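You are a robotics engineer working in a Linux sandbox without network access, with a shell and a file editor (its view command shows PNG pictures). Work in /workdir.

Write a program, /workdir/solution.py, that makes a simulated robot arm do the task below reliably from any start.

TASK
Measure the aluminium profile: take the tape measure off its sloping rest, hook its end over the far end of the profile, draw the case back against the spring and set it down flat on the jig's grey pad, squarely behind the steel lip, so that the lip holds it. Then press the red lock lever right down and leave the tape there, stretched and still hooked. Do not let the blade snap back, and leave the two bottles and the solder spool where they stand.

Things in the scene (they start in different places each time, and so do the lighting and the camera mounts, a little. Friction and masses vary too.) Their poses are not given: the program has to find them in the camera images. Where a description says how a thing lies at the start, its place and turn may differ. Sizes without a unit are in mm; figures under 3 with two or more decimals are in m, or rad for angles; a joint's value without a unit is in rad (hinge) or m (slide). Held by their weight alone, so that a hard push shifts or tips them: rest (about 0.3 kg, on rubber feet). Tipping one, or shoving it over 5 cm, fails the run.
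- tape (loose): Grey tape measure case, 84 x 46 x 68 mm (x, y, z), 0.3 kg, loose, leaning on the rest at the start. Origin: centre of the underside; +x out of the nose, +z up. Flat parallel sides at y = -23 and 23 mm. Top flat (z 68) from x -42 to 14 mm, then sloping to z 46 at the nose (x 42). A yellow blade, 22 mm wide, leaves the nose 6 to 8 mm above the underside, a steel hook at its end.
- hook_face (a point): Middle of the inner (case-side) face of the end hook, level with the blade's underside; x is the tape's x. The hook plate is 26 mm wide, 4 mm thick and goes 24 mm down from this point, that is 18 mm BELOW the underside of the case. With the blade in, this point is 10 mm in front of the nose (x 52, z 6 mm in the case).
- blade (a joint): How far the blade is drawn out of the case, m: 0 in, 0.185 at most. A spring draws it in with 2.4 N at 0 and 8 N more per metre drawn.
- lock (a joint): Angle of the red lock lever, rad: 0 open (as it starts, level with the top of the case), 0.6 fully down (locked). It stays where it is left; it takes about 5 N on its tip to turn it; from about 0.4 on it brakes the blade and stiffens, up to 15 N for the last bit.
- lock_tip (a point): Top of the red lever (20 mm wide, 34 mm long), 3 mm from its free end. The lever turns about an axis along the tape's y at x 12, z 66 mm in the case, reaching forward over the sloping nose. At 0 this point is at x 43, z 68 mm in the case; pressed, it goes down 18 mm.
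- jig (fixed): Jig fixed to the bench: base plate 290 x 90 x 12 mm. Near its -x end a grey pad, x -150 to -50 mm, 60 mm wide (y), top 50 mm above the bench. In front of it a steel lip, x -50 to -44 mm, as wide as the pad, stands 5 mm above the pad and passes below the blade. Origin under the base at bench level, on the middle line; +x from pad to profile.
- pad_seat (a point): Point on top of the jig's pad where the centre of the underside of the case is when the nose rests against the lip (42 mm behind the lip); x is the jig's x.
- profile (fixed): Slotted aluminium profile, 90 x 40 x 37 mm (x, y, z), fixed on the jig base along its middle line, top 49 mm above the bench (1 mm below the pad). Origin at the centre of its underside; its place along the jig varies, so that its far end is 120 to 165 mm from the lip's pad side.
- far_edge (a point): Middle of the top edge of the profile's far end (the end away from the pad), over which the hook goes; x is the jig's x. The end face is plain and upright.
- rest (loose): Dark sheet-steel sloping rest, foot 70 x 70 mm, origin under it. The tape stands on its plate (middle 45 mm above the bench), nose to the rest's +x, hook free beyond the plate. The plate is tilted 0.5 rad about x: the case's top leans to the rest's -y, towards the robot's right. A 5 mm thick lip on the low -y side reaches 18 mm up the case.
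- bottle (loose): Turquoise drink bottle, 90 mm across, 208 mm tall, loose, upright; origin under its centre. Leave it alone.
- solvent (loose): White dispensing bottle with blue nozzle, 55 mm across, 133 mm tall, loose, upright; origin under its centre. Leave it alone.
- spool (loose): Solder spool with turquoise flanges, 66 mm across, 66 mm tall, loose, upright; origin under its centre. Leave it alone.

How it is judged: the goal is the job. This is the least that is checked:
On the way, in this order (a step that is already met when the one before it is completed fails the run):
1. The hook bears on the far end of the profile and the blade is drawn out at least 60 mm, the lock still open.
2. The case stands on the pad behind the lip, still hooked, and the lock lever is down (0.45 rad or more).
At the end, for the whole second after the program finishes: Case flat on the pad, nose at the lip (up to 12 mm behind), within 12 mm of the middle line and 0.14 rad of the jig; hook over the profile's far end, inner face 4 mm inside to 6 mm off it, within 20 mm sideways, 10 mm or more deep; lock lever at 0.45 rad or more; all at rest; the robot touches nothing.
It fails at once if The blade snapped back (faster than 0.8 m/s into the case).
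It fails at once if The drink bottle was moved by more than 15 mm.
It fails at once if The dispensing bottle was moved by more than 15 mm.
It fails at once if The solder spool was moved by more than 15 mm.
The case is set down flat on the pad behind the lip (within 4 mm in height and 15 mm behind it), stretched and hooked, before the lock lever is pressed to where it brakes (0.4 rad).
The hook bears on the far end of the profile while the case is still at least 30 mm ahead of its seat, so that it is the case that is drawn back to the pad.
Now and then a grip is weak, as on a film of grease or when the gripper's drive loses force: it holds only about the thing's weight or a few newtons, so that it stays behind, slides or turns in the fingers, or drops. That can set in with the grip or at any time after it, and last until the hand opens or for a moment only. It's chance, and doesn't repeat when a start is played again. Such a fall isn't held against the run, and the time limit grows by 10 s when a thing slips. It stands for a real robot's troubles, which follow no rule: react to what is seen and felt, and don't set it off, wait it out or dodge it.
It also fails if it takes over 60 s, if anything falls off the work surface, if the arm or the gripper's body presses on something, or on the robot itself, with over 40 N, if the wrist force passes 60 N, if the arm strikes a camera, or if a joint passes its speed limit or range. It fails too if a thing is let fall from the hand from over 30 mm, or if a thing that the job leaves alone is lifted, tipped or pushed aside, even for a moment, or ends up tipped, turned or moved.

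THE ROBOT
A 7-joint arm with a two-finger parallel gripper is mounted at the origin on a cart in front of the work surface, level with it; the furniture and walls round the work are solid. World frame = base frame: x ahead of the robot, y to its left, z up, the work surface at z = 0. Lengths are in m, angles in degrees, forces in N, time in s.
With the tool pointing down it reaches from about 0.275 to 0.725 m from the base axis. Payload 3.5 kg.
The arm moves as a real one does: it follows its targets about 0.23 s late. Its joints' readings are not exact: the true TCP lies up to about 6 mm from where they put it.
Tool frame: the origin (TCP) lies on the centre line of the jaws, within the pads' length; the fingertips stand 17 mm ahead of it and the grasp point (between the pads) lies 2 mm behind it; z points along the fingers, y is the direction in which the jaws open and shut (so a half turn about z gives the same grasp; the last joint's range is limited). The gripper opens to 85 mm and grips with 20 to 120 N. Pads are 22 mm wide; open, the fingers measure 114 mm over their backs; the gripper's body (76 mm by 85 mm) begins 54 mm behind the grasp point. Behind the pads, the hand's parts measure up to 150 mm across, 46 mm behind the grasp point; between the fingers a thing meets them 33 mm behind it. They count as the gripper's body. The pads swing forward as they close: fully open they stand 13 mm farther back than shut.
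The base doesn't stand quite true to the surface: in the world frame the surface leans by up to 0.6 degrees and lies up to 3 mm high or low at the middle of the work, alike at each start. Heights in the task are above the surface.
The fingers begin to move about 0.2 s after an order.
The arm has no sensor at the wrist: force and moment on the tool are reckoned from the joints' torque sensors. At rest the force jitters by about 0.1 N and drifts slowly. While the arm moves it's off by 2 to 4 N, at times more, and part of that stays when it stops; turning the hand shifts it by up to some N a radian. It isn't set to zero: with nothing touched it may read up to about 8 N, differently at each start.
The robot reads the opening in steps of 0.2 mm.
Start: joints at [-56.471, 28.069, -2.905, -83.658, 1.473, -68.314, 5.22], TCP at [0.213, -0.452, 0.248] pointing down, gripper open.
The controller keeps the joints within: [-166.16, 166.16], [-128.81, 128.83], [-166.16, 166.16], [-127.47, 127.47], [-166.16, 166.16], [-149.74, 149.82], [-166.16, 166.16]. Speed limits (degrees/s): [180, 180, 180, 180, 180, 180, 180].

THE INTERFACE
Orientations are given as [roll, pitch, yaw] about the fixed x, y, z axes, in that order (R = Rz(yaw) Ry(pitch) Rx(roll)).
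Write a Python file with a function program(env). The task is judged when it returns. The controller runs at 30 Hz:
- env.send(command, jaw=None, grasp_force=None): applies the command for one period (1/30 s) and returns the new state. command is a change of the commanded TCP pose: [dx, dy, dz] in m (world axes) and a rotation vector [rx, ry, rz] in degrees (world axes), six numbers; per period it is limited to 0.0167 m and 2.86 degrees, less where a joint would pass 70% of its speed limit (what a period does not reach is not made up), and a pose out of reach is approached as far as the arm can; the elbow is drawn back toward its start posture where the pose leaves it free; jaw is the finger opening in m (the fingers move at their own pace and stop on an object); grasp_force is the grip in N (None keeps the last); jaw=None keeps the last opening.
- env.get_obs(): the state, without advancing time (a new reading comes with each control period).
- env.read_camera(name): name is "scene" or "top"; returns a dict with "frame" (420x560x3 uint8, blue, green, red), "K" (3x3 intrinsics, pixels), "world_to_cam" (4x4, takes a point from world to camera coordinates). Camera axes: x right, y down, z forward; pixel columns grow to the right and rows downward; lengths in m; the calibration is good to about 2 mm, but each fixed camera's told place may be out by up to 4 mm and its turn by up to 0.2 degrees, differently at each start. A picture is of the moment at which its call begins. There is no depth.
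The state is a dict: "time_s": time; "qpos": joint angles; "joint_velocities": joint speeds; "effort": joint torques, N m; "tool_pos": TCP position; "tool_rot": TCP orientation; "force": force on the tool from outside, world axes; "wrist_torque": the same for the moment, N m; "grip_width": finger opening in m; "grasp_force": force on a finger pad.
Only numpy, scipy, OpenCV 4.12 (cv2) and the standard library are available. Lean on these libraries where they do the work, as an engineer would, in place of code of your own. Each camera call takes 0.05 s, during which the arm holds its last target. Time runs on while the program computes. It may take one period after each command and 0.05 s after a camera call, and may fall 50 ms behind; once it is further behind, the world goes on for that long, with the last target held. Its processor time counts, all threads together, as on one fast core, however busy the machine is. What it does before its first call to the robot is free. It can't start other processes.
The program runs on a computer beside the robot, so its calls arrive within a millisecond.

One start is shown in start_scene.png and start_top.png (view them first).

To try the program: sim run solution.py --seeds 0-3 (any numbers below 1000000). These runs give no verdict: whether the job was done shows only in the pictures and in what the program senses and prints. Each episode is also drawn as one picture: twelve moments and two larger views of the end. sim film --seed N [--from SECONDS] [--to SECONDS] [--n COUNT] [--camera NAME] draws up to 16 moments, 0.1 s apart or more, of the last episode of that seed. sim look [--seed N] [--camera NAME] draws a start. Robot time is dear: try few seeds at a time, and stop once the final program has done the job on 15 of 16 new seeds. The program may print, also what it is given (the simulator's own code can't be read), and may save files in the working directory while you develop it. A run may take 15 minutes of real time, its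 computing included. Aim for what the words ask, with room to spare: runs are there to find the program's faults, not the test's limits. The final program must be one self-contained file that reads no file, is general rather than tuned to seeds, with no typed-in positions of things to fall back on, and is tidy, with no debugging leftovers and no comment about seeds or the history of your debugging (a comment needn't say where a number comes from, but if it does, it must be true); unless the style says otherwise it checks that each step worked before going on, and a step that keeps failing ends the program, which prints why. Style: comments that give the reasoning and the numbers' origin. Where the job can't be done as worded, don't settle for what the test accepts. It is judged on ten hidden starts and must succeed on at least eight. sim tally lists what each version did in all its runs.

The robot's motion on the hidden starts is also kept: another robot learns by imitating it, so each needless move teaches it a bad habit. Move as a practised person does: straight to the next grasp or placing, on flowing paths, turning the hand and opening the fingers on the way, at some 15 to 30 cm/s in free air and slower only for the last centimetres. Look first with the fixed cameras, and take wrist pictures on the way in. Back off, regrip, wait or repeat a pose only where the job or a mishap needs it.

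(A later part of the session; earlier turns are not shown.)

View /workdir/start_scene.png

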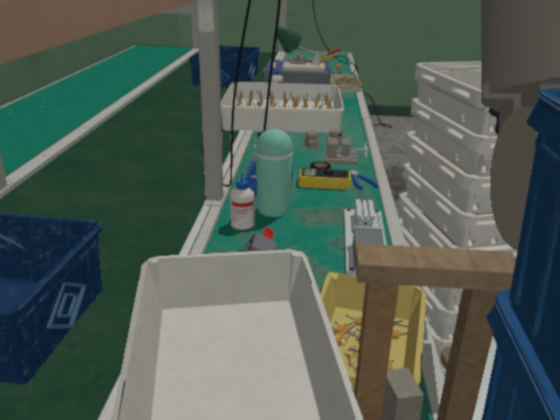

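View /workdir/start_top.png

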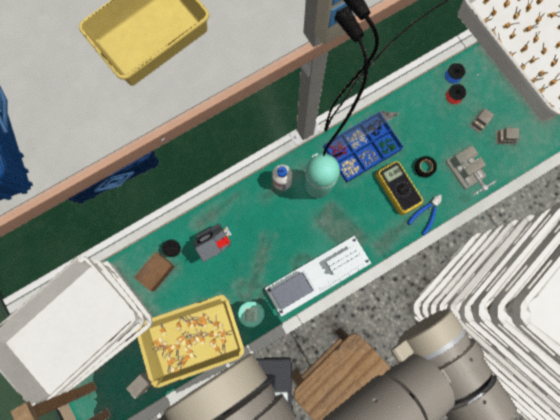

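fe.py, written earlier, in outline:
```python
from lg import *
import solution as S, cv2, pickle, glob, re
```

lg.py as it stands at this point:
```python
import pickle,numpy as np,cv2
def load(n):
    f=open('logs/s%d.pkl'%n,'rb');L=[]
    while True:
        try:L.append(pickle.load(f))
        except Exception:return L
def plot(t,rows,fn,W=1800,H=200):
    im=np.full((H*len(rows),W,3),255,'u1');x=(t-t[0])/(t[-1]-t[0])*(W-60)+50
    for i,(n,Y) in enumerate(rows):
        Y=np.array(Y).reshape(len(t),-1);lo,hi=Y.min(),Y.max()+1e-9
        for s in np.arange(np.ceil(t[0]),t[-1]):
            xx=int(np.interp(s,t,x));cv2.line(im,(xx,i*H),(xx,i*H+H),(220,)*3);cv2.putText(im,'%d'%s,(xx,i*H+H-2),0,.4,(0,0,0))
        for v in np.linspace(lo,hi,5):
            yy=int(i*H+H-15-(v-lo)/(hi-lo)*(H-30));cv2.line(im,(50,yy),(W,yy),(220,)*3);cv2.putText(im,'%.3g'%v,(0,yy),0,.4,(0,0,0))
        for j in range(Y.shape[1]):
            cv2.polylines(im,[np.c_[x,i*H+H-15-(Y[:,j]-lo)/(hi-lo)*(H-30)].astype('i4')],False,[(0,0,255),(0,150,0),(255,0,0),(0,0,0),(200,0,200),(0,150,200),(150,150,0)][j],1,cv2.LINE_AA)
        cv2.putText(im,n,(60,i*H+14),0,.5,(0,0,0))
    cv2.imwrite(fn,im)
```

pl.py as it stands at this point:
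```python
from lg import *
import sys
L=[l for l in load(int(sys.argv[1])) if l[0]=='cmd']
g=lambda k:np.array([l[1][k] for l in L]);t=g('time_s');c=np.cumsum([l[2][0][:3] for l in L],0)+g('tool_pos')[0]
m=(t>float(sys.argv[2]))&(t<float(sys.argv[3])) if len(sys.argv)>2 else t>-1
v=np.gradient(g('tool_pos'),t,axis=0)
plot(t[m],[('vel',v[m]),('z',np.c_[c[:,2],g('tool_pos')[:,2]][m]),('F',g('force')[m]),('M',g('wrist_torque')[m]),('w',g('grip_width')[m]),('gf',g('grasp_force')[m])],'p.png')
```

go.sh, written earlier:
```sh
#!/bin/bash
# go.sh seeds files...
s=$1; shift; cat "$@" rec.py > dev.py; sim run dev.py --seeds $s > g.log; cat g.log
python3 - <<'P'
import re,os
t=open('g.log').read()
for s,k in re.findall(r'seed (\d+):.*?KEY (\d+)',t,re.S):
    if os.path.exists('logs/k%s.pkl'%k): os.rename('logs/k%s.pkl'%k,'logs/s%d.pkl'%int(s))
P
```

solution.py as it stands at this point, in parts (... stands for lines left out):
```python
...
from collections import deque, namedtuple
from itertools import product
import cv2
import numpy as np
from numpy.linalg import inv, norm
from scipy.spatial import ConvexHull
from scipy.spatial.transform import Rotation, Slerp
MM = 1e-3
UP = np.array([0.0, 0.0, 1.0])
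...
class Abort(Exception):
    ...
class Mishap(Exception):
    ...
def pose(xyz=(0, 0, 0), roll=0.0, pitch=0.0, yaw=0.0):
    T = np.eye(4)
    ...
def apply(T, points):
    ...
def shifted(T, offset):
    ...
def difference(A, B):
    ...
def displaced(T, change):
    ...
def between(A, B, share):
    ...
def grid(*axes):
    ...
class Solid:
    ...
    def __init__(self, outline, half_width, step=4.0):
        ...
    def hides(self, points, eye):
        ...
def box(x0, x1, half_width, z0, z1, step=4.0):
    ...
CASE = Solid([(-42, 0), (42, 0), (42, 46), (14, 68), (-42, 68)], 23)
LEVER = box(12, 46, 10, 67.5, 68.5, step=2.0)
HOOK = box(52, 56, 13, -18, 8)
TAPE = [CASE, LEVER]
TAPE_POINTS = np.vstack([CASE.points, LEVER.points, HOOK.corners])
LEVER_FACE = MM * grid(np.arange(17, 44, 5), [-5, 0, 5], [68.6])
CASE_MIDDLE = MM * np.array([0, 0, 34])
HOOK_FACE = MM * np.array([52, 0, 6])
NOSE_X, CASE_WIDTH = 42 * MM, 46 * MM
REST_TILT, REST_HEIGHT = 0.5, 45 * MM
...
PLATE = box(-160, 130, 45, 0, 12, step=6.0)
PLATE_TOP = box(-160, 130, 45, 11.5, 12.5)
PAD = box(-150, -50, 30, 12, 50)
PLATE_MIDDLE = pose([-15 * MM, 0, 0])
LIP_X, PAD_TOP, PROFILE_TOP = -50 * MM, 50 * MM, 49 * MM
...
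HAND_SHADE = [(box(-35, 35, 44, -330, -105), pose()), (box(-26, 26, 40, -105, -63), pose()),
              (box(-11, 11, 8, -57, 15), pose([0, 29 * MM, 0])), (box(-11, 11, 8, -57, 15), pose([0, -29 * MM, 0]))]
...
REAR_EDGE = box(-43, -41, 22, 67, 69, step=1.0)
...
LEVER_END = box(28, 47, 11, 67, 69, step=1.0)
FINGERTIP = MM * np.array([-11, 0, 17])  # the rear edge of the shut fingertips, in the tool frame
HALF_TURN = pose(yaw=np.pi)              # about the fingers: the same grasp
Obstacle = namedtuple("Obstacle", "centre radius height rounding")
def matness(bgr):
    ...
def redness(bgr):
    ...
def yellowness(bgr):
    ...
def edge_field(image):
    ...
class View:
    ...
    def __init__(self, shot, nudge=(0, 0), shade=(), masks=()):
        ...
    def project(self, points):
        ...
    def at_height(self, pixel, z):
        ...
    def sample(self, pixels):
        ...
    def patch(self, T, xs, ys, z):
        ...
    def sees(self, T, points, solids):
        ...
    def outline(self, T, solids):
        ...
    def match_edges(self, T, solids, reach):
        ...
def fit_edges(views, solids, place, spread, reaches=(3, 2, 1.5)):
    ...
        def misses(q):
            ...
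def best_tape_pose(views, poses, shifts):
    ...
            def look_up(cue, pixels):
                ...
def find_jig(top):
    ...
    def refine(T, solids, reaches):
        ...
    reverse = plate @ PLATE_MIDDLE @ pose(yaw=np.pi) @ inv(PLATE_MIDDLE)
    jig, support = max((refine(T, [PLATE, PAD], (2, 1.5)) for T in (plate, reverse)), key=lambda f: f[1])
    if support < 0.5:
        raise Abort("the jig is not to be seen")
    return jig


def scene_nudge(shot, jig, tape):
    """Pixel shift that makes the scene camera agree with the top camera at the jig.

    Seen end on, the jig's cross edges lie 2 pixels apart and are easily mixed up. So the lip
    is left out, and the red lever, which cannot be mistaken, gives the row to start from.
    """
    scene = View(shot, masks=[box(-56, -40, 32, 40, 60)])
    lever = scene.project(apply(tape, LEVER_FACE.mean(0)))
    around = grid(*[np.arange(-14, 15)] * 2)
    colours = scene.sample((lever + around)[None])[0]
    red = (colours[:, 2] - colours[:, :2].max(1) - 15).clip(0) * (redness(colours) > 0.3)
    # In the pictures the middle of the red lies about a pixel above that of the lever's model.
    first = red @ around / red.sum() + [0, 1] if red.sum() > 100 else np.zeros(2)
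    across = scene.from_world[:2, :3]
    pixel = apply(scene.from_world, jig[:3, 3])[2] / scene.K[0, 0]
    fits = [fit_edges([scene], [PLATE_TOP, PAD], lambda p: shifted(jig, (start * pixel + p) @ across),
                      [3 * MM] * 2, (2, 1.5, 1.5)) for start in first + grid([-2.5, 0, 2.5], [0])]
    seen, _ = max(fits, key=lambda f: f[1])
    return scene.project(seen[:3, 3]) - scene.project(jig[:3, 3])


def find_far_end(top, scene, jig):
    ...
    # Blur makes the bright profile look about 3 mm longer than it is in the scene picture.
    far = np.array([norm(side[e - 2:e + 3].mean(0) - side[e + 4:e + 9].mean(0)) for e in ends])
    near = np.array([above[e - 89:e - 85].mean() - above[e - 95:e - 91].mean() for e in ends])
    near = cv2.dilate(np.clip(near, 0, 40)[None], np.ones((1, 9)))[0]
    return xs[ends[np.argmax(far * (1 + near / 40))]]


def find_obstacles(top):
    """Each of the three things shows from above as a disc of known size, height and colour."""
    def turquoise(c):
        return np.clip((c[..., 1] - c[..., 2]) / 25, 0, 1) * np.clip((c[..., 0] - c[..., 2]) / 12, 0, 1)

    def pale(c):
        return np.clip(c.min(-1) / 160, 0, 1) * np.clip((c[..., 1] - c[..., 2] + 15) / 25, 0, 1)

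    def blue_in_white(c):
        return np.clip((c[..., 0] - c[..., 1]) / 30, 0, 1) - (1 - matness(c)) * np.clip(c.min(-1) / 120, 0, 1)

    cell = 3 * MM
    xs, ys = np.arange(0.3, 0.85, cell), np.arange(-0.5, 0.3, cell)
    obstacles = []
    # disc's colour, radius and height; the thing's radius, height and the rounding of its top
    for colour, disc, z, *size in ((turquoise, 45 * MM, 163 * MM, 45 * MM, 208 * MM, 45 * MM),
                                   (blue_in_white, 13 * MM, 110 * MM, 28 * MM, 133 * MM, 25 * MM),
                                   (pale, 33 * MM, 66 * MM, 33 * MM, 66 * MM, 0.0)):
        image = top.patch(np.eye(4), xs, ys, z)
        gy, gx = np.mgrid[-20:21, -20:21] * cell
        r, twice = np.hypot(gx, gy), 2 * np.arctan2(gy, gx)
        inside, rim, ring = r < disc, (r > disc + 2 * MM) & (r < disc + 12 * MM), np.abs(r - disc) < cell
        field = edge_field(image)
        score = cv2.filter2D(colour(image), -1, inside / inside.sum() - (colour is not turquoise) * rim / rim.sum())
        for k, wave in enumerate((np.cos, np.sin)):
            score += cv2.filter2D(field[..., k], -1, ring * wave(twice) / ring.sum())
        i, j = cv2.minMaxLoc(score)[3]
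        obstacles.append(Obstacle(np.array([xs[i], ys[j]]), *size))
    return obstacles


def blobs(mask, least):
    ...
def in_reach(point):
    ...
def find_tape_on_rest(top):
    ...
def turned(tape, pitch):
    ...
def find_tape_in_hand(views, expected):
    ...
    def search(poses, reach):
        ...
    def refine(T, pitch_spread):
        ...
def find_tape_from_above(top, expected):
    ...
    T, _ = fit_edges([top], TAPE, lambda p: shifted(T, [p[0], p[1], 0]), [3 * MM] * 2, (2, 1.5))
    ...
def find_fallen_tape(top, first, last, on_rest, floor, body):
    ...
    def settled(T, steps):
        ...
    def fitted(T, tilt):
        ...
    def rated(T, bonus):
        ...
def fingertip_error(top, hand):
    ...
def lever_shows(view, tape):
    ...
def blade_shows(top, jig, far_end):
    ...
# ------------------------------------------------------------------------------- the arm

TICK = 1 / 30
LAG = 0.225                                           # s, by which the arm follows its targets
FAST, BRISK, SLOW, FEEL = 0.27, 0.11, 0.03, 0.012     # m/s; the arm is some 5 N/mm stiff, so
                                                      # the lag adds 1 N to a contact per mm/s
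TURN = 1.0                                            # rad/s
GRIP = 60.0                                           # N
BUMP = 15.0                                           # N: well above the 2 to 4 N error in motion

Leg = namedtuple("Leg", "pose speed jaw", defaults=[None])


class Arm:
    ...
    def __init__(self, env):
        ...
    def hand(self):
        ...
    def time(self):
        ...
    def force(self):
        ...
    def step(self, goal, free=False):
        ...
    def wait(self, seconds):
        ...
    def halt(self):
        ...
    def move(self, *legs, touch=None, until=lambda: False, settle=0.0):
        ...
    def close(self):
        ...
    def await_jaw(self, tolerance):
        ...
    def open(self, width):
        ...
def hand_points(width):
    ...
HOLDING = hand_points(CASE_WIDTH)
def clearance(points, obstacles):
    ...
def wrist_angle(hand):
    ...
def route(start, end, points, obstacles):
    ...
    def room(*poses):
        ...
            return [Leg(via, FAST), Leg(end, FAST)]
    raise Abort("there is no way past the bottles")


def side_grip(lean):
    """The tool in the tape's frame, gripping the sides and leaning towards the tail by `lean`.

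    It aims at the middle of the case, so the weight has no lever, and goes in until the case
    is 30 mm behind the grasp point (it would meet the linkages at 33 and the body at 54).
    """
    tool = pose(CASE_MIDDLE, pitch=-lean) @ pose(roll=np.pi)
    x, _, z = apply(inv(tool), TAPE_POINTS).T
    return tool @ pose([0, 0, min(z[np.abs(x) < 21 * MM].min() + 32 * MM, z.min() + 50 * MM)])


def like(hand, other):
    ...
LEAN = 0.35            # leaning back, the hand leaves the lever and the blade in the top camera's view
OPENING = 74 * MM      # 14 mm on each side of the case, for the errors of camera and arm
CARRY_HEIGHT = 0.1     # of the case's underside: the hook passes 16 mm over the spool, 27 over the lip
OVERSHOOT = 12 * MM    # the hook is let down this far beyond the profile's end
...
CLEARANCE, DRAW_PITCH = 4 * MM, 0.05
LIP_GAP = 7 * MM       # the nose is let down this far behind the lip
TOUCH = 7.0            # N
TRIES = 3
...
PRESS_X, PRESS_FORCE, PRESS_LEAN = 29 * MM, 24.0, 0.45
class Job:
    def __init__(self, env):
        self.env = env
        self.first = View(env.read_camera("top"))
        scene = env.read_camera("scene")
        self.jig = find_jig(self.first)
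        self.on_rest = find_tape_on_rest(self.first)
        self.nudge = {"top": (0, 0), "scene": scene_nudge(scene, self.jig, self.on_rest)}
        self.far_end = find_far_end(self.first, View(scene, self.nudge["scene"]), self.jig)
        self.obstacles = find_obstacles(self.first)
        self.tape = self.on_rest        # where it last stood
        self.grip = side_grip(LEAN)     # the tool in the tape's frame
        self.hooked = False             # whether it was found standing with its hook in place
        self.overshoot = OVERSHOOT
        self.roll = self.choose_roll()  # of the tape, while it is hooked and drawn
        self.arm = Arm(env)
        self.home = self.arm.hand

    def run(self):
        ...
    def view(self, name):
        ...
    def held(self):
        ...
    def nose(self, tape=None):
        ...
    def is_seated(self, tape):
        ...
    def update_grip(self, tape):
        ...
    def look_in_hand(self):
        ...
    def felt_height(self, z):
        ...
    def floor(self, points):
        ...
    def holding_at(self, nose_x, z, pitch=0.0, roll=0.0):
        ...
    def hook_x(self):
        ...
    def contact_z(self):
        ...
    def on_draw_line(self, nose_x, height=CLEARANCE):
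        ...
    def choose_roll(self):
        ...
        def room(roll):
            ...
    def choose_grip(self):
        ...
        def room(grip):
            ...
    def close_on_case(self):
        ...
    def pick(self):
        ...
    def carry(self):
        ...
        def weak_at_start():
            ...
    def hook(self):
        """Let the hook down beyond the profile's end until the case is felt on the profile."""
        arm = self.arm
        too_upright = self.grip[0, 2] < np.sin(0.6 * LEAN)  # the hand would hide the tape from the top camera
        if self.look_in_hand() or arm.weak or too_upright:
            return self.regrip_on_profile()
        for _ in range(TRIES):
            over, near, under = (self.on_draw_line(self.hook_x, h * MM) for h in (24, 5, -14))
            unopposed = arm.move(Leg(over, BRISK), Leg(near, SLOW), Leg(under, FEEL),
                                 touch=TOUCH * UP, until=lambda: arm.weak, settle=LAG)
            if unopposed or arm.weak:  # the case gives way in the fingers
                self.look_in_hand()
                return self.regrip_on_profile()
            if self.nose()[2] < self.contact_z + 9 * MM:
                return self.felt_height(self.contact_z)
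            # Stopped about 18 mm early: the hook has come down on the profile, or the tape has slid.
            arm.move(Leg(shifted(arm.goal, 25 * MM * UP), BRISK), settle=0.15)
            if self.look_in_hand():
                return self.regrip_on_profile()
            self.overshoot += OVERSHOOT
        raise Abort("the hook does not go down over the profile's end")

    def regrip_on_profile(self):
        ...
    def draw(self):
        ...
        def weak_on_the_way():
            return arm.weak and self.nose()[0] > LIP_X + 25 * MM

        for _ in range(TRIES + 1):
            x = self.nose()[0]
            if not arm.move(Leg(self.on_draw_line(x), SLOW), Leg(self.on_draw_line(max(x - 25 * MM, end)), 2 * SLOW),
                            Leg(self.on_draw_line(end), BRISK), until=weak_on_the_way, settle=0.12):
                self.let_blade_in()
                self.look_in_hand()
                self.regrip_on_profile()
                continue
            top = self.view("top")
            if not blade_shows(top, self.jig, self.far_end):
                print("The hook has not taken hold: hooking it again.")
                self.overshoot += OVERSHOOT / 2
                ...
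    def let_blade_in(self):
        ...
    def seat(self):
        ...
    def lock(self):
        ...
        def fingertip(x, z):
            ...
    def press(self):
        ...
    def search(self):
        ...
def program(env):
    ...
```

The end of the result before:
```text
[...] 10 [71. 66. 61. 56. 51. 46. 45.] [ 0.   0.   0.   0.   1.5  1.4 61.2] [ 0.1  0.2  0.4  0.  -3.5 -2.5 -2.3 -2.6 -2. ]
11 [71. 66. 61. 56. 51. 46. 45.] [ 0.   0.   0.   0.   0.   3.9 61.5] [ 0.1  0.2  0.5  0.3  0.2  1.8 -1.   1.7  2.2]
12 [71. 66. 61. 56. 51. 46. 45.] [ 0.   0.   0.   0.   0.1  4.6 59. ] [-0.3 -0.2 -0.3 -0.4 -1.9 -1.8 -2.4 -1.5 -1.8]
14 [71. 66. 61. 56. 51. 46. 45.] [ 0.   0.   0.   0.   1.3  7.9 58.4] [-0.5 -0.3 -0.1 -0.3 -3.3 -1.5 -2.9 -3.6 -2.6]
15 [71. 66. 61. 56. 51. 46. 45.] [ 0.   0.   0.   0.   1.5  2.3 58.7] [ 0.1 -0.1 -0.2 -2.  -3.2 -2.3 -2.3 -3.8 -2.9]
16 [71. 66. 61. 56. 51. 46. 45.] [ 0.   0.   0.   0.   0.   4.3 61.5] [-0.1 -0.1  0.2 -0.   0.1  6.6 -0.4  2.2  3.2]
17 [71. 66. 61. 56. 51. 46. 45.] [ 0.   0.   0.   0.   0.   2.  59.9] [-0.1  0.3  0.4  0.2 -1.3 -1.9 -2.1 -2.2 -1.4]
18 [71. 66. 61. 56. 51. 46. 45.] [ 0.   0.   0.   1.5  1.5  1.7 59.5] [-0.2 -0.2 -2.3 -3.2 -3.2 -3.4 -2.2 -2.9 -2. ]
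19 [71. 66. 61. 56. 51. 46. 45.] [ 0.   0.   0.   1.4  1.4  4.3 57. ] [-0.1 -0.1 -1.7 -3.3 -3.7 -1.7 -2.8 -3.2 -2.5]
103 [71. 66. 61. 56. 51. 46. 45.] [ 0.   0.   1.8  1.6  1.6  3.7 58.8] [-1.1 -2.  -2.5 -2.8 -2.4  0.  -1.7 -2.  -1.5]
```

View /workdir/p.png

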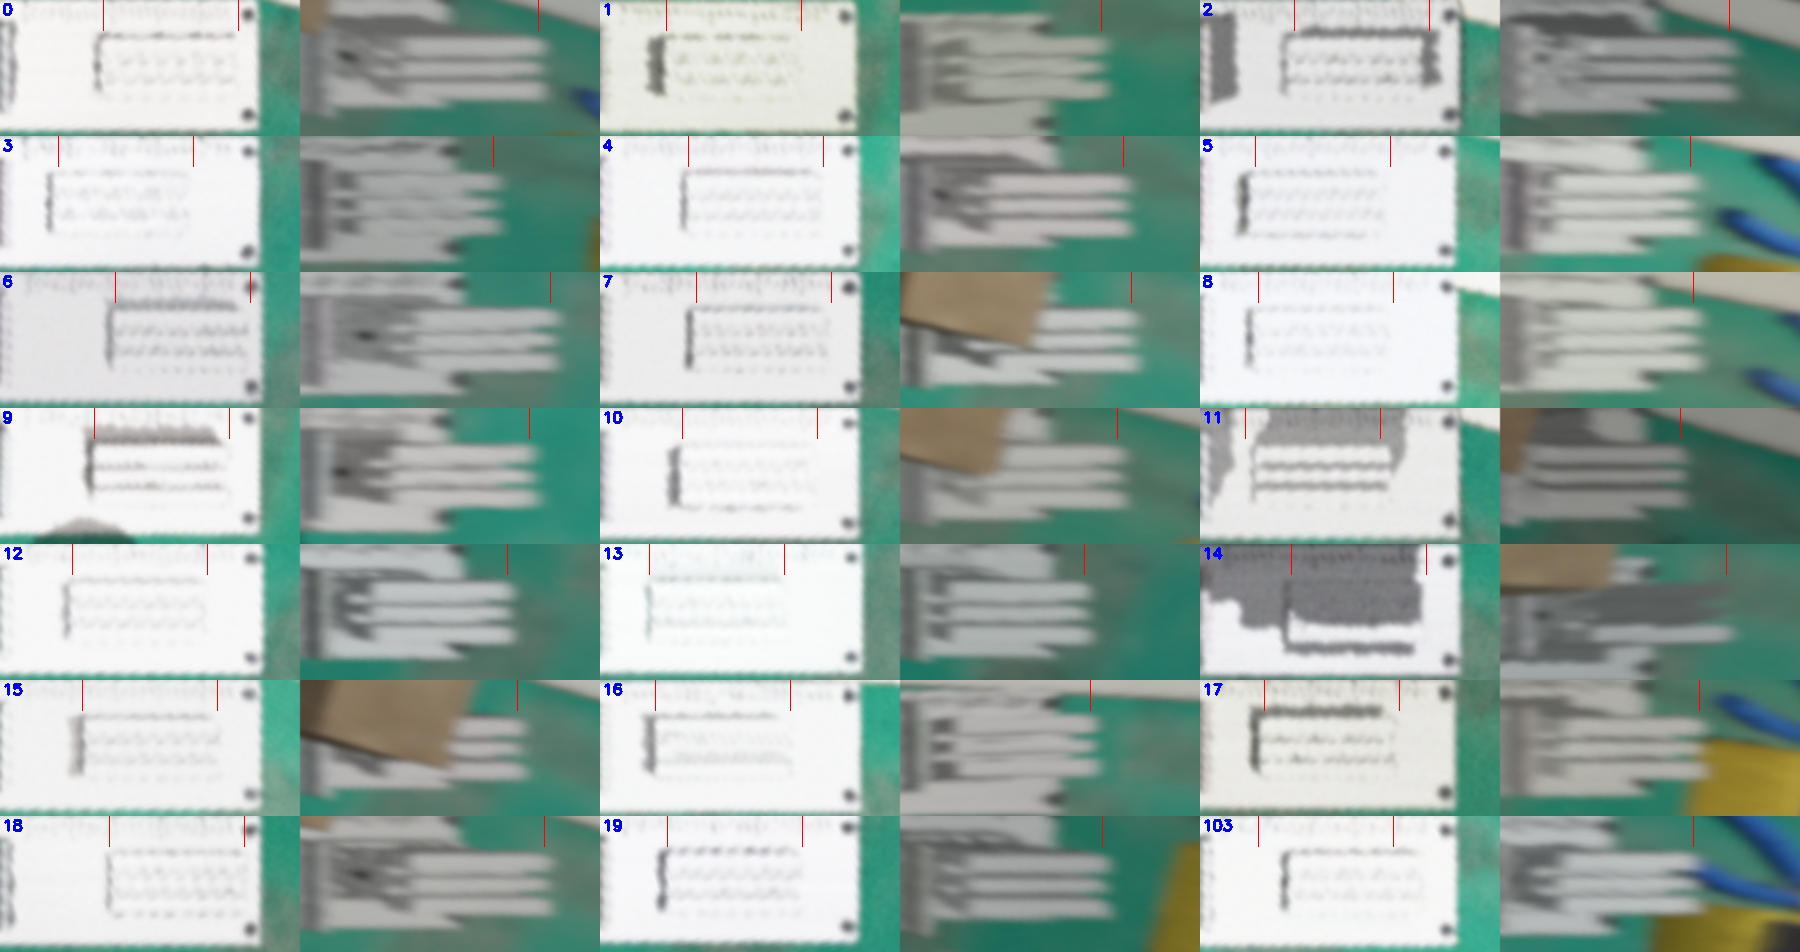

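```bash
cd /workdir && cat > fe2.py <<'E'
from fe import *
from solution import *
for n,t,s in shots():
    top=View(t); jig=find_jig(top); tape=find_tape_on_rest(top); nu=scene_nudge(s,jig,tape)
    xs, ys = np.arange(-50, 150) * MM, np.arange(-18, 19, 2) * MM
    ends = np.flatnonzero((xs > 66 * MM) & (xs < 120 * MM))
    def step(ys):
        above = top.patch(jig, xs, ys, PROFILE_TOP).mean((0, 2))
        return np.array([above[e - 89:e - 85].mean() - above[e - 95:e - 91].mean() for e in ends])
    near=step(ys)-np.maximum(np.maximum(step(MM*np.arange(25,31,2)),step(-MM*np.arange(25,31,2))),0)
    k=near.argmax(); sec=near[np.abs(np.arange(len(near))-k)>6].max()
    scene = View(s, masks=[box(-56, -40, 32, 40, 60)])
    across = scene.from_world[:2, :3]
    pixel = apply(scene.from_world, jig[:3, 3])[2] / scene.K[0, 0]
    out={}
    for start in grid([-4,-1.3,1.3,4],[-5,-2.5,0,2.5,5]):
        seen,sup=fit_edges([scene], [PLATE_TOP, PAD], lambda p: shifted(jig, (start * pixel + p) @ across),[3 * MM] * 2, (2, 1.5, 1.5))
        d=scene.project(seen[:3, 3]) - scene.project(jig[:3, 3])
        out[tuple(d.round(0))]=(round(sup,2),tuple(d.round(1)),round(1e3*find_far_end(top,View(s,d),jig)))
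    print(n,nu.round(1),'near',round(xs[ends[k]]*1e3),int(near[k]),int(sec),[(float(a),[float(x) for x in b],c) for a,b,c in sorted(out.values())[::-1][:4]])
E
python3 fe2.py
```

```text
0 [3.2 1.2] near 108 43 0 [(0.6299999952316284, [3.2, 1.2], 109), (0.5400000214576721, [2.1, 3.3], 119), (0.5199999809265137, [1.9, 3.7], 119), (0.44999998807907104, [5.0, -2.3], 86)]
1 [-1.2  0.5] near 83 94 4 [(0.8500000238418579, [-1.2, 0.6], 84), (0.8399999737739563, [-1.4, -0.9], 76), (0.7900000214576721, [-0.9, 2.8], 98), (0.7900000214576721, [-1.0, 2.2], 91)]
2 [0.9 3.5] near 99 37 3 [(0.5, [-0.2, 5.8], 116), (0.49000000953674316, [0.9, 3.5], 102), (0.3700000047683716, [2.2, -0.1], 80), (0.3400000035762787, [3.0, -0.2], 72)]
3 [-1.6 -0.1] near 76 51 2 [(0.8199999928474426, [-1.5, -0.1], 79), (0.7799999713897705, [-0.9, -3.4], 67), (0.6899999976158142, [-0.6, -4.3], 116), (0.6700000166893005, [-2.2, 2.7], 97)]
4 [-2.  -1.2] near 99 50 0 [(0.8100000023841858, [-2.0, -1.2], 99), (0.6899999976158142, [-2.8, 0.7], 105), (0.6499999761581421, [-0.4, -4.8], 77), (0.6200000047683716, [-3.7, 2.7], 119)]
5 [-2.6 -0.7] near 73 92 1 [(0.6899999976158142, [-2.5, -0.7], 77), (0.6399999856948853, [-1.9, -3.2], 67), (0.6299999952316284, [-1.7, -3.5], 67), (0.5799999833106995, [-3.3, 1.9], 95)]
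6 [-1.3 -0.4] near 116 43 0 [(0.6800000071525574, [-0.9, -2.7], 104), (0.6800000071525574, [-1.2, -1.1], 113), (0.6700000166893005, [-0.9, -2.4], 111), (0.6700000166893005, [-1.5, 0.3], 119)]
7 [1.7 1.6] near 103 72 0 [(0.30000001192092896, [2.0, 1.1], 101), (0.30000001192092896, [1.7, 1.7], 105), (0.2800000011920929, [5.0, -5.3], 67), (0.2800000011920929, [2.4, 0.4], 97)]
8 [-1.9 -1. ] near 76 58 2 [(0.5299999713897705, [-1.9, -1.0], 80), (0.4699999988079071, [-1.5, -2.1], 72), (0.44999998807907104, [-0.8, -4.3], 67), (0.44999998807907104, [-2.9, 1.5], 97)]
9 [2.9 0.9] near 103 52 0 [(0.6000000238418579, [2.9, 1.6], 108), (0.5899999737739563, [3.0, 0.4], 100), (0.5899999737739563, [2.9, 0.6], 101), (0.5799999833106995, [3.2, -1.1], 97)]
10 [0.7 0.1] near 94 83 1 [(0.5199999809265137, [0.7, 0.1], 95), (0.4300000071525574, [1.8, -2.1], 87), (0.4300000071525574, [-0.4, 2.2], 110), (0.41999998688697815, [-1.1, 4.0], 119)]
11 [-0.7 -1.4] near 79 16 4 [(0.3799999952316284, [-0.7, -1.5], 69), (0.33000001311302185, [-1.6, 0.2], 80), (0.30000001192092896, [0.4, -3.2], 67), (0.28999999165534973, [-2.4, 1.5], 89)]
12 [ 1.1 -0.9] near 88 39 0 [(0.6100000143051147, [1.1, -0.9], 88), (0.6000000238418579, [1.3, -1.7], 84), (0.5799999833106995, [2.3, -4.4], 68), (0.5199999809265137, [0.1, 2.3], 105)]
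13 [ 2.4 -0.6] near 76 26 1 [(0.5799999833106995, [2.4, -0.6], 73), (0.5600000023841858, [3.2, -2.7], 67), (0.5600000023841858, [3.1, -2.3], 67), (0.5600000023841858, [2.2, -0.2], 75)]
14 [-0.7 -0.2] near 100 43 2 [(0.4000000059604645, [-0.7, -0.0], 102), (0.4000000059604645, [-0.7, -1.0], 97), (0.4000000059604645, [-0.7, -5.3], 71), (0.3499999940395355, [-0.6, 1.8], 113)]
15 [2.  0.8] near 97 57 2 [(0.33000001311302185, [1.9, 1.0], 97), (0.2800000011920929, [3.0, -0.8], 91), (0.25, [0.1, 4.2], 117), (0.23000000417232513, [4.2, -2.7], 74)]
16 [-2.4  2.4] near 77 72 0 [(0.3799999952316284, [-2.2, -3.5], 71), (0.3499999940395355, [-2.0, 5.2], 93), (0.3100000023841858, [-2.5, 0.5], 71), (0.30000001192092896, [-1.6, -2.9], 71)]
17 [-3.  -0.6] near 80 80 3 [(0.9100000262260437, [-3.0, -0.5], 83), (0.8999999761581421, [-3.0, -0.5], 83), (0.800000011920929, [-2.2, -3.3], 67), (0.75, [-3.8, 2.2], 102)]
18 [2.1 0.5] near 116 30 0 [(0.5799999833106995, [2.1, 0.5], 113), (0.5699999928474426, [2.2, 0.4], 113), (0.5, [1.6, 1.9], 119), (0.4699999988079071, [2.9, -1.8], 100)]
19 [ 2.2 -0.6] near 85 77 1 [(0.7900000214576721, [2.2, -0.7], 85), (0.7799999713897705, [2.8, -1.7], 79), (0.6800000071525574, [4.4, -4.4], 92), (0.6600000262260437, [0.8, 1.7], 100)]
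103 [ 3.7 -4.9] near 100 70 0 [(0.75, [2.9, -1.5], 103), (0.7400000095367432, [2.9, -1.5], 102), (0.6399999856948853, [2.2, 1.1], 119), (0.6200000047683716, [3.7, -4.9], 79)]
```

```bash
cd /workdir && cp solution.py solution_v17.py && python3 - <<'E'
s=open('solution.py').read()
a=s.index("def scene_nudge("); b=s.index("def find_obstacles(")
s=s[:a]+'''def scene_nudges(shot, jig):
    """Pixel shifts that could make the scene camera agree with the top camera at the jig.

    Seen end on, the jig's cross edges lie 2 pixels apart and are easily mixed up. So the lip
    is left out, and the fit starts from several places. Yields (shift, share of edges found).
    """
    scene = View(shot, masks=[box(-56, -40, 32, 40, 60)])
    across = scene.from_world[:2, :3]
    pixel = apply(scene.from_world, jig[:3, 3])[2] / scene.K[0, 0]
    for start in grid([-2.5, 0, 2.5], [-3, -1, 1, 3]):
        seen, support = fit_edges([scene], [PLATE_TOP, PAD], lambda p: shifted(jig, (start * pixel + p) @ across),
                                  [3 * MM] * 2, (2, 1.5, 1.5))
        yield scene.project(seen[:3, 3]) - scene.project(jig[:3, 3]), support


def find_far_end(top, scene_shot, jig):
    """x of the profile's far end in the jig (70 to 115 mm by the task), and the scene camera's shift.

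    From above the profile is white on white but for the dark line of its near end, 90 mm
    before the far one; the scene camera sees the far end itself against the bench. The end
    and the shift are those with which the two pictures agree best.
    """
    xs, ys, beside = np.arange(-50, 150) * MM, np.arange(-18, 19, 2) * MM, np.arange(25, 31, 2) * MM
    ends = np.flatnonzero((xs > 66 * MM) & (xs < 120 * MM))

    def near_step(rows):
        above = top.patch(jig, xs, rows, PROFILE_TOP).mean((0, 2))
        return np.array([above[e - 89:e - 85].mean() - above[e - 95:e - 91].mean() for e in ends]).clip(0)

    # The lip's shadow ends in a step too, but one that runs on beside the profile.
    # The 2 grey levels added leave the choice to the scene camera if no line shows.
    near = (near_step(ys) - np.maximum(near_step(beside), near_step(-beside))).clip(0) + 2
    found = []
    for nudge, support in scene_nudges(scene_shot, jig):
        side = View(scene_shot, nudge).patch(jig, xs, ys, PROFILE_TOP).mean(0)
        # Blur makes the bright profile look about 3 mm longer than it is in the scene picture.
        far = np.array([norm(side[e - 2:e + 3].mean(0) - side[e + 4:e + 9].mean(0)) for e in ends])
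        score = support * far * near
        found.append((score.max(), xs[ends[score.argmax()]], nudge))
    return max(found, key=lambda f: f[0])[1:]


'''+s[b:]
s=s.replace('''        self.nudge = {"top": (0, 0), "scene": scene_nudge(scene, self.jig, self.on_rest)}
        self.far_end = find_far_end(self.first, View(scene, self.nudge["scene"]), self.jig)
''','''        self.far_end, nudge = find_far_end(self.first, scene, self.jig)
        self.nudge = {"top": (0, 0), "scene": nudge}
''')
s=s.replace('''        self.tape = self.on_rest        # where it last stood
''','''        # Where the tape last stood. Aimed at as seen, the downhill finger touches some 2 mm early
        # on average and drags the rest along.
        self.tape = self.on_rest @ pose([0, -2 * MM, 0])
''')
s=s.replace('''            self.overshoot += OVERSHOOT
        raise''','''            print("The hook has come down on the profile: going farther out.")
            self.overshoot += OVERSHOOT
        raise''')
open('solution.py','w').write(s)
E
cat > fe3.py <<'E'
from fe import *
import solution_v17 as O, time
for n,t,s in shots():
    top=S.View(t); jig=S.find_jig(top); tape=S.find_tape_on_rest(top)
    t0=time.time(); nu=O.scene_nudge(s,jig,tape); fo=O.find_far_end(top,S.View(s,nu),jig); t1=time.time()
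    fe,nn=S.find_far_end(top,s,jig)
    print(n,nu.round(1),round(fo*1e3),'->',nn.round(1),round(fe*1e3),'%.3f %.3f'%(t1-t0,time.time()-t1))
E
python3 fe3.py
```

```text
0 [3.2 1.2] 109 -> [3.2 1.1] 108 0.054 0.156
1 [-1.2  0.5] 84 -> [-1.2  0.8] 84 0.061 0.256
2 [0.9 3.5] 103 -> [0.9 3.5] 100 0.028 0.121
3 [-1.6 -0.1] 79 -> [-1.5 -0.1] 77 0.030 0.134
4 [-2.  -1.2] 99 -> [-1.9 -1.3] 99 0.046 0.251
5 [-2.6 -0.7] 77 -> [-2.5 -0.7] 73 0.050 0.236
6 [-1.3 -0.4] 117 -> [-1.4 -0.4] 117 0.030 0.134
7 [1.7 1.6] 104 -> [1.8 1.5] 103 0.031 0.128
8 [-1.9 -1. ] 79 -> [-1.9 -1. ] 77 0.030 0.126
9 [2.9 0.9] 103 -> [2.9 0.8] 103 0.034 0.141
10 [0.7 0.1] 95 -> [0.7 0.1] 94 0.032 0.126
11 [-0.7 -1.4] 70 -> [-2.2  1. ] 79 0.030 0.137
12 [ 1.1 -0.9] 88 -> [ 1.  -0.8] 88 0.029 0.135
13 [ 2.4 -0.6] 73 -> [ 2.2 -0.1] 76 0.027 0.120
14 [-0.7 -0.2] 101 -> [-0.7 -0.5] 100 0.030 0.137
15 [2.  0.8] 95 -> [1.9 0.9] 97 0.031 0.126
16 [-2.4  2.4] 77 -> [-0.6  2.3] 77 0.033 0.142
17 [-3.  -0.6] 83 -> [-3.  -0.5] 80 0.029 0.128
18 [2.1 0.5] 113 -> [2.1 0.5] 116 0.029 0.119
19 [ 2.2 -0.6] 85 -> [ 2.1 -0.5] 85 0.046 0.177
103 [ 3.7 -4.9] 79 -> [ 2.9 -1.5] 100 0.032 0.136
```

```bash
cd /workdir && awk 'length>120' solution.py; sim run solution.py --seeds 103-107; sim tally | tail -1
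```

```text
seed 103: ran (22.57 s, 0.24 s of it while the program computed)
  peaks (forces smoothed over 0.04 s; joint_speed as a share of its limit): {'wrist_N': 27.42, 'joint_speed': 0.39}
  printed:
    The grip is weak: putting the tape back to grip it afresh.
    Done: hooked, seated +0 mm from the middle line, lever pressed 12.5 mm to its stop.
seed 104: ran (19.06 s, 0.39 s of it while the program computed)
  peaks (forces smoothed over 0.04 s; joint_speed as a share of its limit): {'wrist_N': 28.59, 'joint_speed': 0.43}
  printed:
    Done: hooked, seated -0 mm from the middle line, lever pressed 12.3 mm to its stop.
seed 105: stopped at 4.17 s: the arm or the gripper's body pressed on something with over 40 N (gripper body on tape_c1) (4.17 s, 0.22 s of it while the program computed)
  peaks (forces smoothed over 0.04 s; joint_speed as a share of its limit): {'wrist_N': 5.63, 'joint_speed': 0.12}
seed 106: ran (19.63 s, 0.23 s of it while the program computed)
  peaks (forces smoothed over 0.04 s; joint_speed as a share of its limit): {'wrist_N': 30.75, 'joint_speed': 0.37}
  printed:
    Done: hooked, seated -1 mm from the middle line, lever pressed 11.9 mm to its stop.
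seed 107: ran (19.9 s, 0.63 s of it while the program computed)
  peaks (forces smoothed over 0.04 s; joint_speed as a share of its limit): {'wrist_N': 26.46, 'joint_speed': 0.23}
  printed:
    Done: hooked, seated +0 mm from the middle line, lever pressed 12.3 mm to its stop.
seed 103 drawn, picture: /workdir/pics/film_68_103.png
seed 104 drawn, picture: /workdir/pics/film_68_104.png
seed 105 drawn, picture: /workdir/pics/film_68_105.png
seed 106 drawn, picture: /workdir/pics/film_68_106.png
seed 107 drawn, picture: /workdir/pics/film_68_107.png
5 run
version 19, solution.py as it stands: 5 runs, on seeds 103-107; peak wrist force 31 N, highest fall 0 mm, largest shift of a thing to be left alone 8 mm
```

```bash
cd /workdir && ./go.sh 105 solution.py; sim film --seed 105 --from 3.2 --to 4.2 --n 4 --camera scene; python3 - <<'E'
from lg import *
import solution as S
np.set_printoptions(suppress=True,precision=3,linewidth=170)
L=load(105); C=[l for l in L if l[0]!='cmd']
class E:
    def read_camera(s,n): return [l[2] for l in C if l[0]==n][0]
    def get_obs(s): return C[0][1]
j=S.Job(E()); print(j.on_rest, j.choose_grip(), S.side_grip(S.LEAN))
for l in [l for l in L if l[0]=='cmd'][-22:]:
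    o=l[1]; H=S.pose(o['tool_pos'],*np.radians(o['tool_rot']))
    print(round(o['time_s'],2),(S.inv(j.on_rest)@H)[:3,3]*1e3,round(o['grip_width']*1e3,1),round(o['grasp_force'],1),np.array(o['force'])@H[:3,:3])
import cv2
R=[]
for n,sh,nu in (('top',C[0][2],(0,0)),('scene',C[1][2],j.nudge['scene'])):
    v=S.View(sh,nu); c=v.project(S.apply(j.on_rest,S.CASE_MIDDLE)).round()
    a=cv2.resize(cv2.getRectSubPix(sh['frame'],(81,81),tuple(c)),None,fx=9,fy=9,interpolation=cv2.INTER_CUBIC)
    for p in v.outline(j.on_rest,S.TAPE)[1]: cv2.circle(a,tuple(((p-c+40.5)*9).astype(int)),2,(0,255,255),-1)
    R.append(a)
cv2.imwrite('p.png',np.hstack(R))
E
```

View /workdir/p.png

```text
seed 105: stopped at 4.29 s: the arm or the gripper's body pressed on something with over 40 N (gripper body on tape_c1) (4.29 s, 0.34 s of it while the program computed)
  peaks (forces smoothed over 0.04 s; joint_speed as a share of its limit): {'wrist_N': 5.61, 'joint_speed': 0.12}
  printed:
    KEY 48565
seed 105 drawn, picture: /workdir/pics/film_69_105.png
1 run
archived 11
picture: /workdir/pics/part_3_105.png
[[ 0.968  0.222 -0.121  0.636]
 [-0.253  0.849 -0.464  0.047]
 [ 0.     0.479  0.878  0.045]
 [ 0.     0.     0.     1.   ]] [[ 0.939 -0.     0.343 -0.004]
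 [ 0.    -1.    -0.     0.   ]
 [ 0.343  0.    -0.939  0.045]
 [ 0.     0.     0.     1.   ]] [[ 0.939 -0.     0.343 -0.004]
 [ 0.    -1.    -0.     0.   ]
 [ 0.343  0.    -0.939  0.045]
 [ 0.     0.     0.     1.   ]]
3.58 [-10.118  -0.333  61.858] 74.0 0.0 [-3.503  1.721 -5.193]
3.61 [-9.346  0.015 59.638] 74.0 0.0 [-3.484  1.861 -5.909]
3.64 [-8.635  0.175 57.595] 74.0 0.0 [-3.273  1.166 -5.165]
3.67 [-7.963  0.116 55.768] 74.0 0.0 [-3.197  0.422 -5.255]
3.71 [-7.29  -0.113 54.143] 74.0 0.0 [-3.403  0.57  -5.265]
3.74 [-6.665 -0.4   52.653] 74.0 0.0 [-3.252  0.989 -5.085]
3.77 [-6.105 -0.646 51.265] 74.0 0.0 [-2.738  1.695 -4.625]
3.81 [-5.611 -0.812 49.986] 74.0 0.0 [-2.918  2.06  -4.586]
3.84 [-5.194 -0.928 48.83 ] 74.0 0.0 [-3.587  1.567 -4.344]
3.88 [-4.844 -1.018 47.823] 74.0 0.0 [-3.15   1.218 -3.784]
3.91 [-4.553 -1.092 46.988] 74.0 0.0 [-3.137  1.496 -3.889]
3.94 [-4.318 -1.17  46.326] 74.0 0.0 [-2.783  1.899 -3.415]
3.98 [-4.118 -1.245 45.834] 74.0 0.0 [-3.136  1.679 -3.48 ]
4.01 [-3.956 -1.312 45.481] 74.0 0.0 [-3.199  1.31  -3.567]
4.04 [-3.816 -1.374 45.241] 74.0 0.0 [-3.22   1.464 -3.65 ]
4.08 [-3.692 -1.422 45.084] 74.0 0.0 [-3.22   1.676 -3.749]
4.11 [-3.561 -1.473 44.99 ] 70.5 0.0 [-3.222  1.502 -3.424]
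4.14 [-3.429 -1.512 44.926] 65.9 0.0 [-3.233  1.536 -3.489]
4.17 [-3.283 -1.858 44.995] 61.1 0.0 [-2.632  3.523 -5.892]
4.21 [-3.071 -2.232 45.165] 56.3 0.1 [-3.166  3.782 -5.311]
4.24 [-2.764 -2.774 45.405] 51.3 1.6 [-2.339  5.854 -6.594]
4.28 [-2.5   -3.054 45.604] 46.5 14.6 [ -2.419   4.715 -11.777]
```

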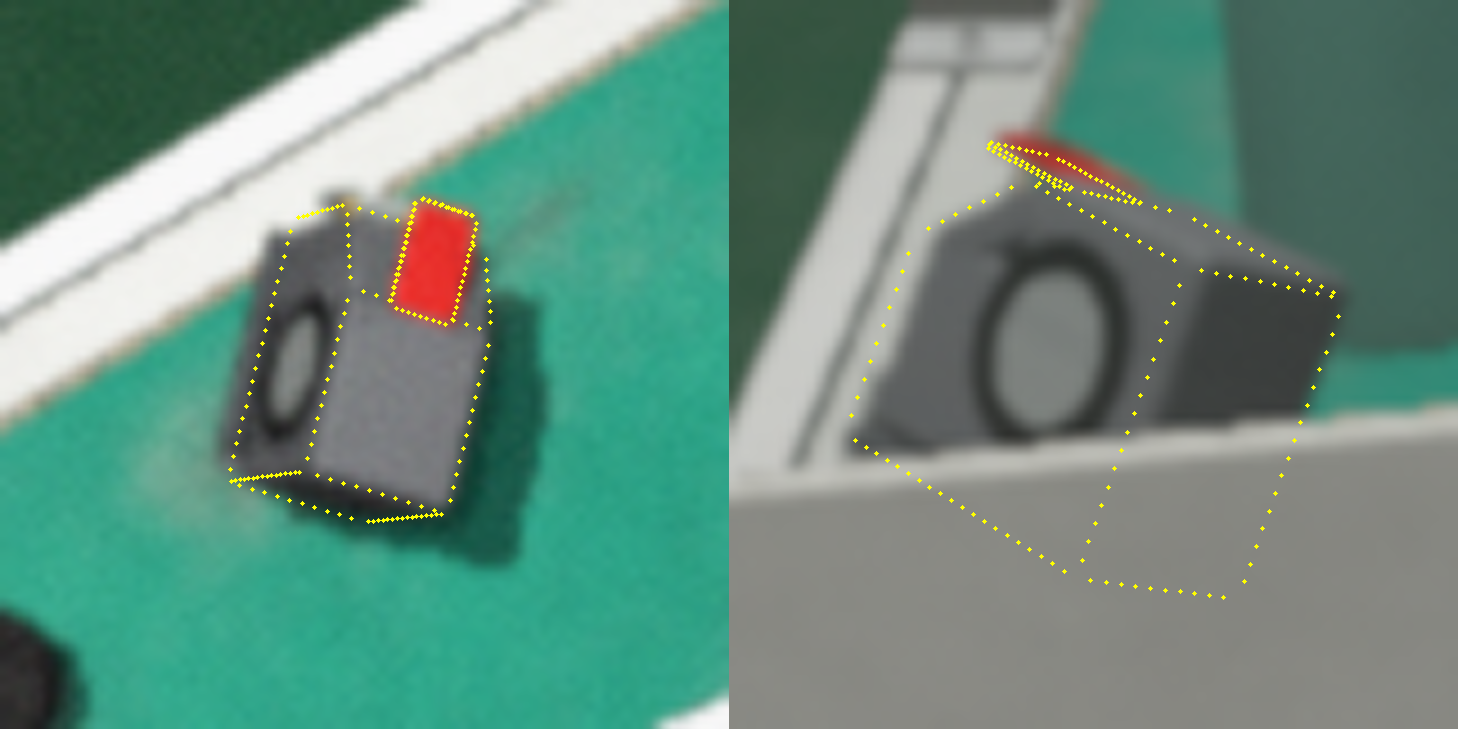

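```bash
cd /workdir && python3 - <<'E'
from lg import *
import glob,solution as S
np.set_printoptions(suppress=True,linewidth=170)
for f in sorted(glob.glob('logs/s*.pkl'),key=lambda f:int(f[6:-4])):
    n=int(f[6:-4]);L=[l[1] for l in load(n) if l[0]=='cmd']
    gf=np.array([o['grasp_force'] for o in L]);F=np.array([o['force'] for o in L])
    if gf.max()<20: continue
    k=np.argmax(gf>20); z=S.pose((0,0,0),*np.radians(L[k]['tool_rot']))[:3,2]
    print(n,((F[k-4:k+5]-F[k-10:k-6].mean(0))@z).round(1),gf[k+3].round(1))
E
python3 - <<'E'
s=open('/workdir/solution.py').read()
s=s.replace('''    It aims at the middle of the case, so the weight has no lever, and goes in until the case
    is 30 mm behind the grasp point (it would meet the linkages at 33 and the body at 54).
''','''    It aims at the middle of the case, so the weight has no lever. The case would meet the
    linkages 35 mm behind the TCP and the body at 56; the hand stops 9 mm short of either,
    for the errors of arm and camera.
''')
s=s.replace("min(z[np.abs(x) < 21 * MM].min() + 32 * MM, z.min() + 50 * MM)])","min(z[np.abs(x) < 21 * MM].min() + 35 * MM, z.min() + 56 * MM) - 9 * MM])")
s=s.replace("GRIP = 60.0                                           # N","GRIP = 70.0                                           # N: no touch is to turn the case in the fingers")
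open('/workdir/solution.py','w').write(s)
E
./go.sh 105 solution.py; python3 pl.py 105; sim tally | tail -1
```

View /workdir/p.png

```text
0 [-0.4 -0.3 -0.5 -3.5 -2.6 -6.9 -6.  -5.7 -9.1] 60.6
1 [ -0.6  -1.4  -1.4 -11.2   0.5  -4.3  -5.1  -5.   -5.9] 54.6
2 [-0.2 -1.4 -0.9 -4.5 -2.6 -1.7 -6.8 -6.4 -8.1] 56.9
3 [-0.1  0.1  0.1 -6.8  2.4 -4.7 -1.6 -3.4 -2.7] 61.7
4 [ 0.1  0.  -0.7 -2.3  2.  -7.9 -2.8 -2.4 -2.8] 61.3
5 [ -0.3  -0.5  -3.7  -6.9  -8.3 -14.8 -10.4 -11.  -10.4] 63.1
6 [-0.1 -0.2 -0.5 -2.3  2.5 -5.4 -3.7 -2.9 -1.4] 61.7
7 [ 0.8  0.7 -3.9 -2.  -1.5 -2.3 -3.9 -4.5 -5. ] 61.0
8 [ 0.3  0.3  0.4 -0.5  1.  -5.6 -3.2 -6.3 -6.1] 61.7
9 [-0.2 -1.7 -2.2 -1.3  0.1  1.   1.1 -2.2 -1.5] 57.5
10 [-0.1 -0.1 -2.5 -2.5  1.5 -1.6 -6.  -5.7 -7.2] 61.8
11 [ 0.5  0.6  0.5 -6.2  2.8 -9.2 -6.5 -6.6 -8.1] 62.8
12 [ 0.1  0.2 -1.2 -3.9  1.1 -4.2 -4.3 -4.1 -6.7] 59.7
14 [-0.4 -0.4 -1.9 -6.  -3.8 -2.2 -7.1 -4.3 -4.7] 58.7
15 [-0.2 -1.6 -2.4 -3.2  1.3 -1.  -6.3 -4.9 -7.2] 59.6
16 [ 0.2  0.1  0.2 -7.1  0.1 -8.1 -9.6 -8.2 -9.9] 62.7
17 [ 0.3  0.3 -1.  -2.8  3.3 -4.8 -3.7 -3.4 -4. ] 60.4
18 [-2.7 -3.2 -2.1 -2.4 -2.7 -6.2 -9.  -7.5 -8.5] 60.2
19 [-1.6 -3.  -2.7 -3.6 -2.2 -4.3 -6.7 -4.6 -6.2] 57.4
103 [-2.8  1.1  0.4 -0.8 -1.8  1.5 -0.9 -0.3 -0.9] 58.8
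seed 105: ran (19.62 s, 0.33 s of it while the program computed)
  peaks (forces smoothed over 0.04 s; joint_speed as a share of its limit): {'wrist_N': 28.17, 'joint_speed': 0.33}
  printed:
    KEY 48565
    Done: hooked, seated -1 mm from the middle line, lever pressed 12.2 mm to its stop.
seed 105 drawn, picture: /workdir/pics/film_70_105.png
1 run
archived 12
The program as it stands hasn't run.
```

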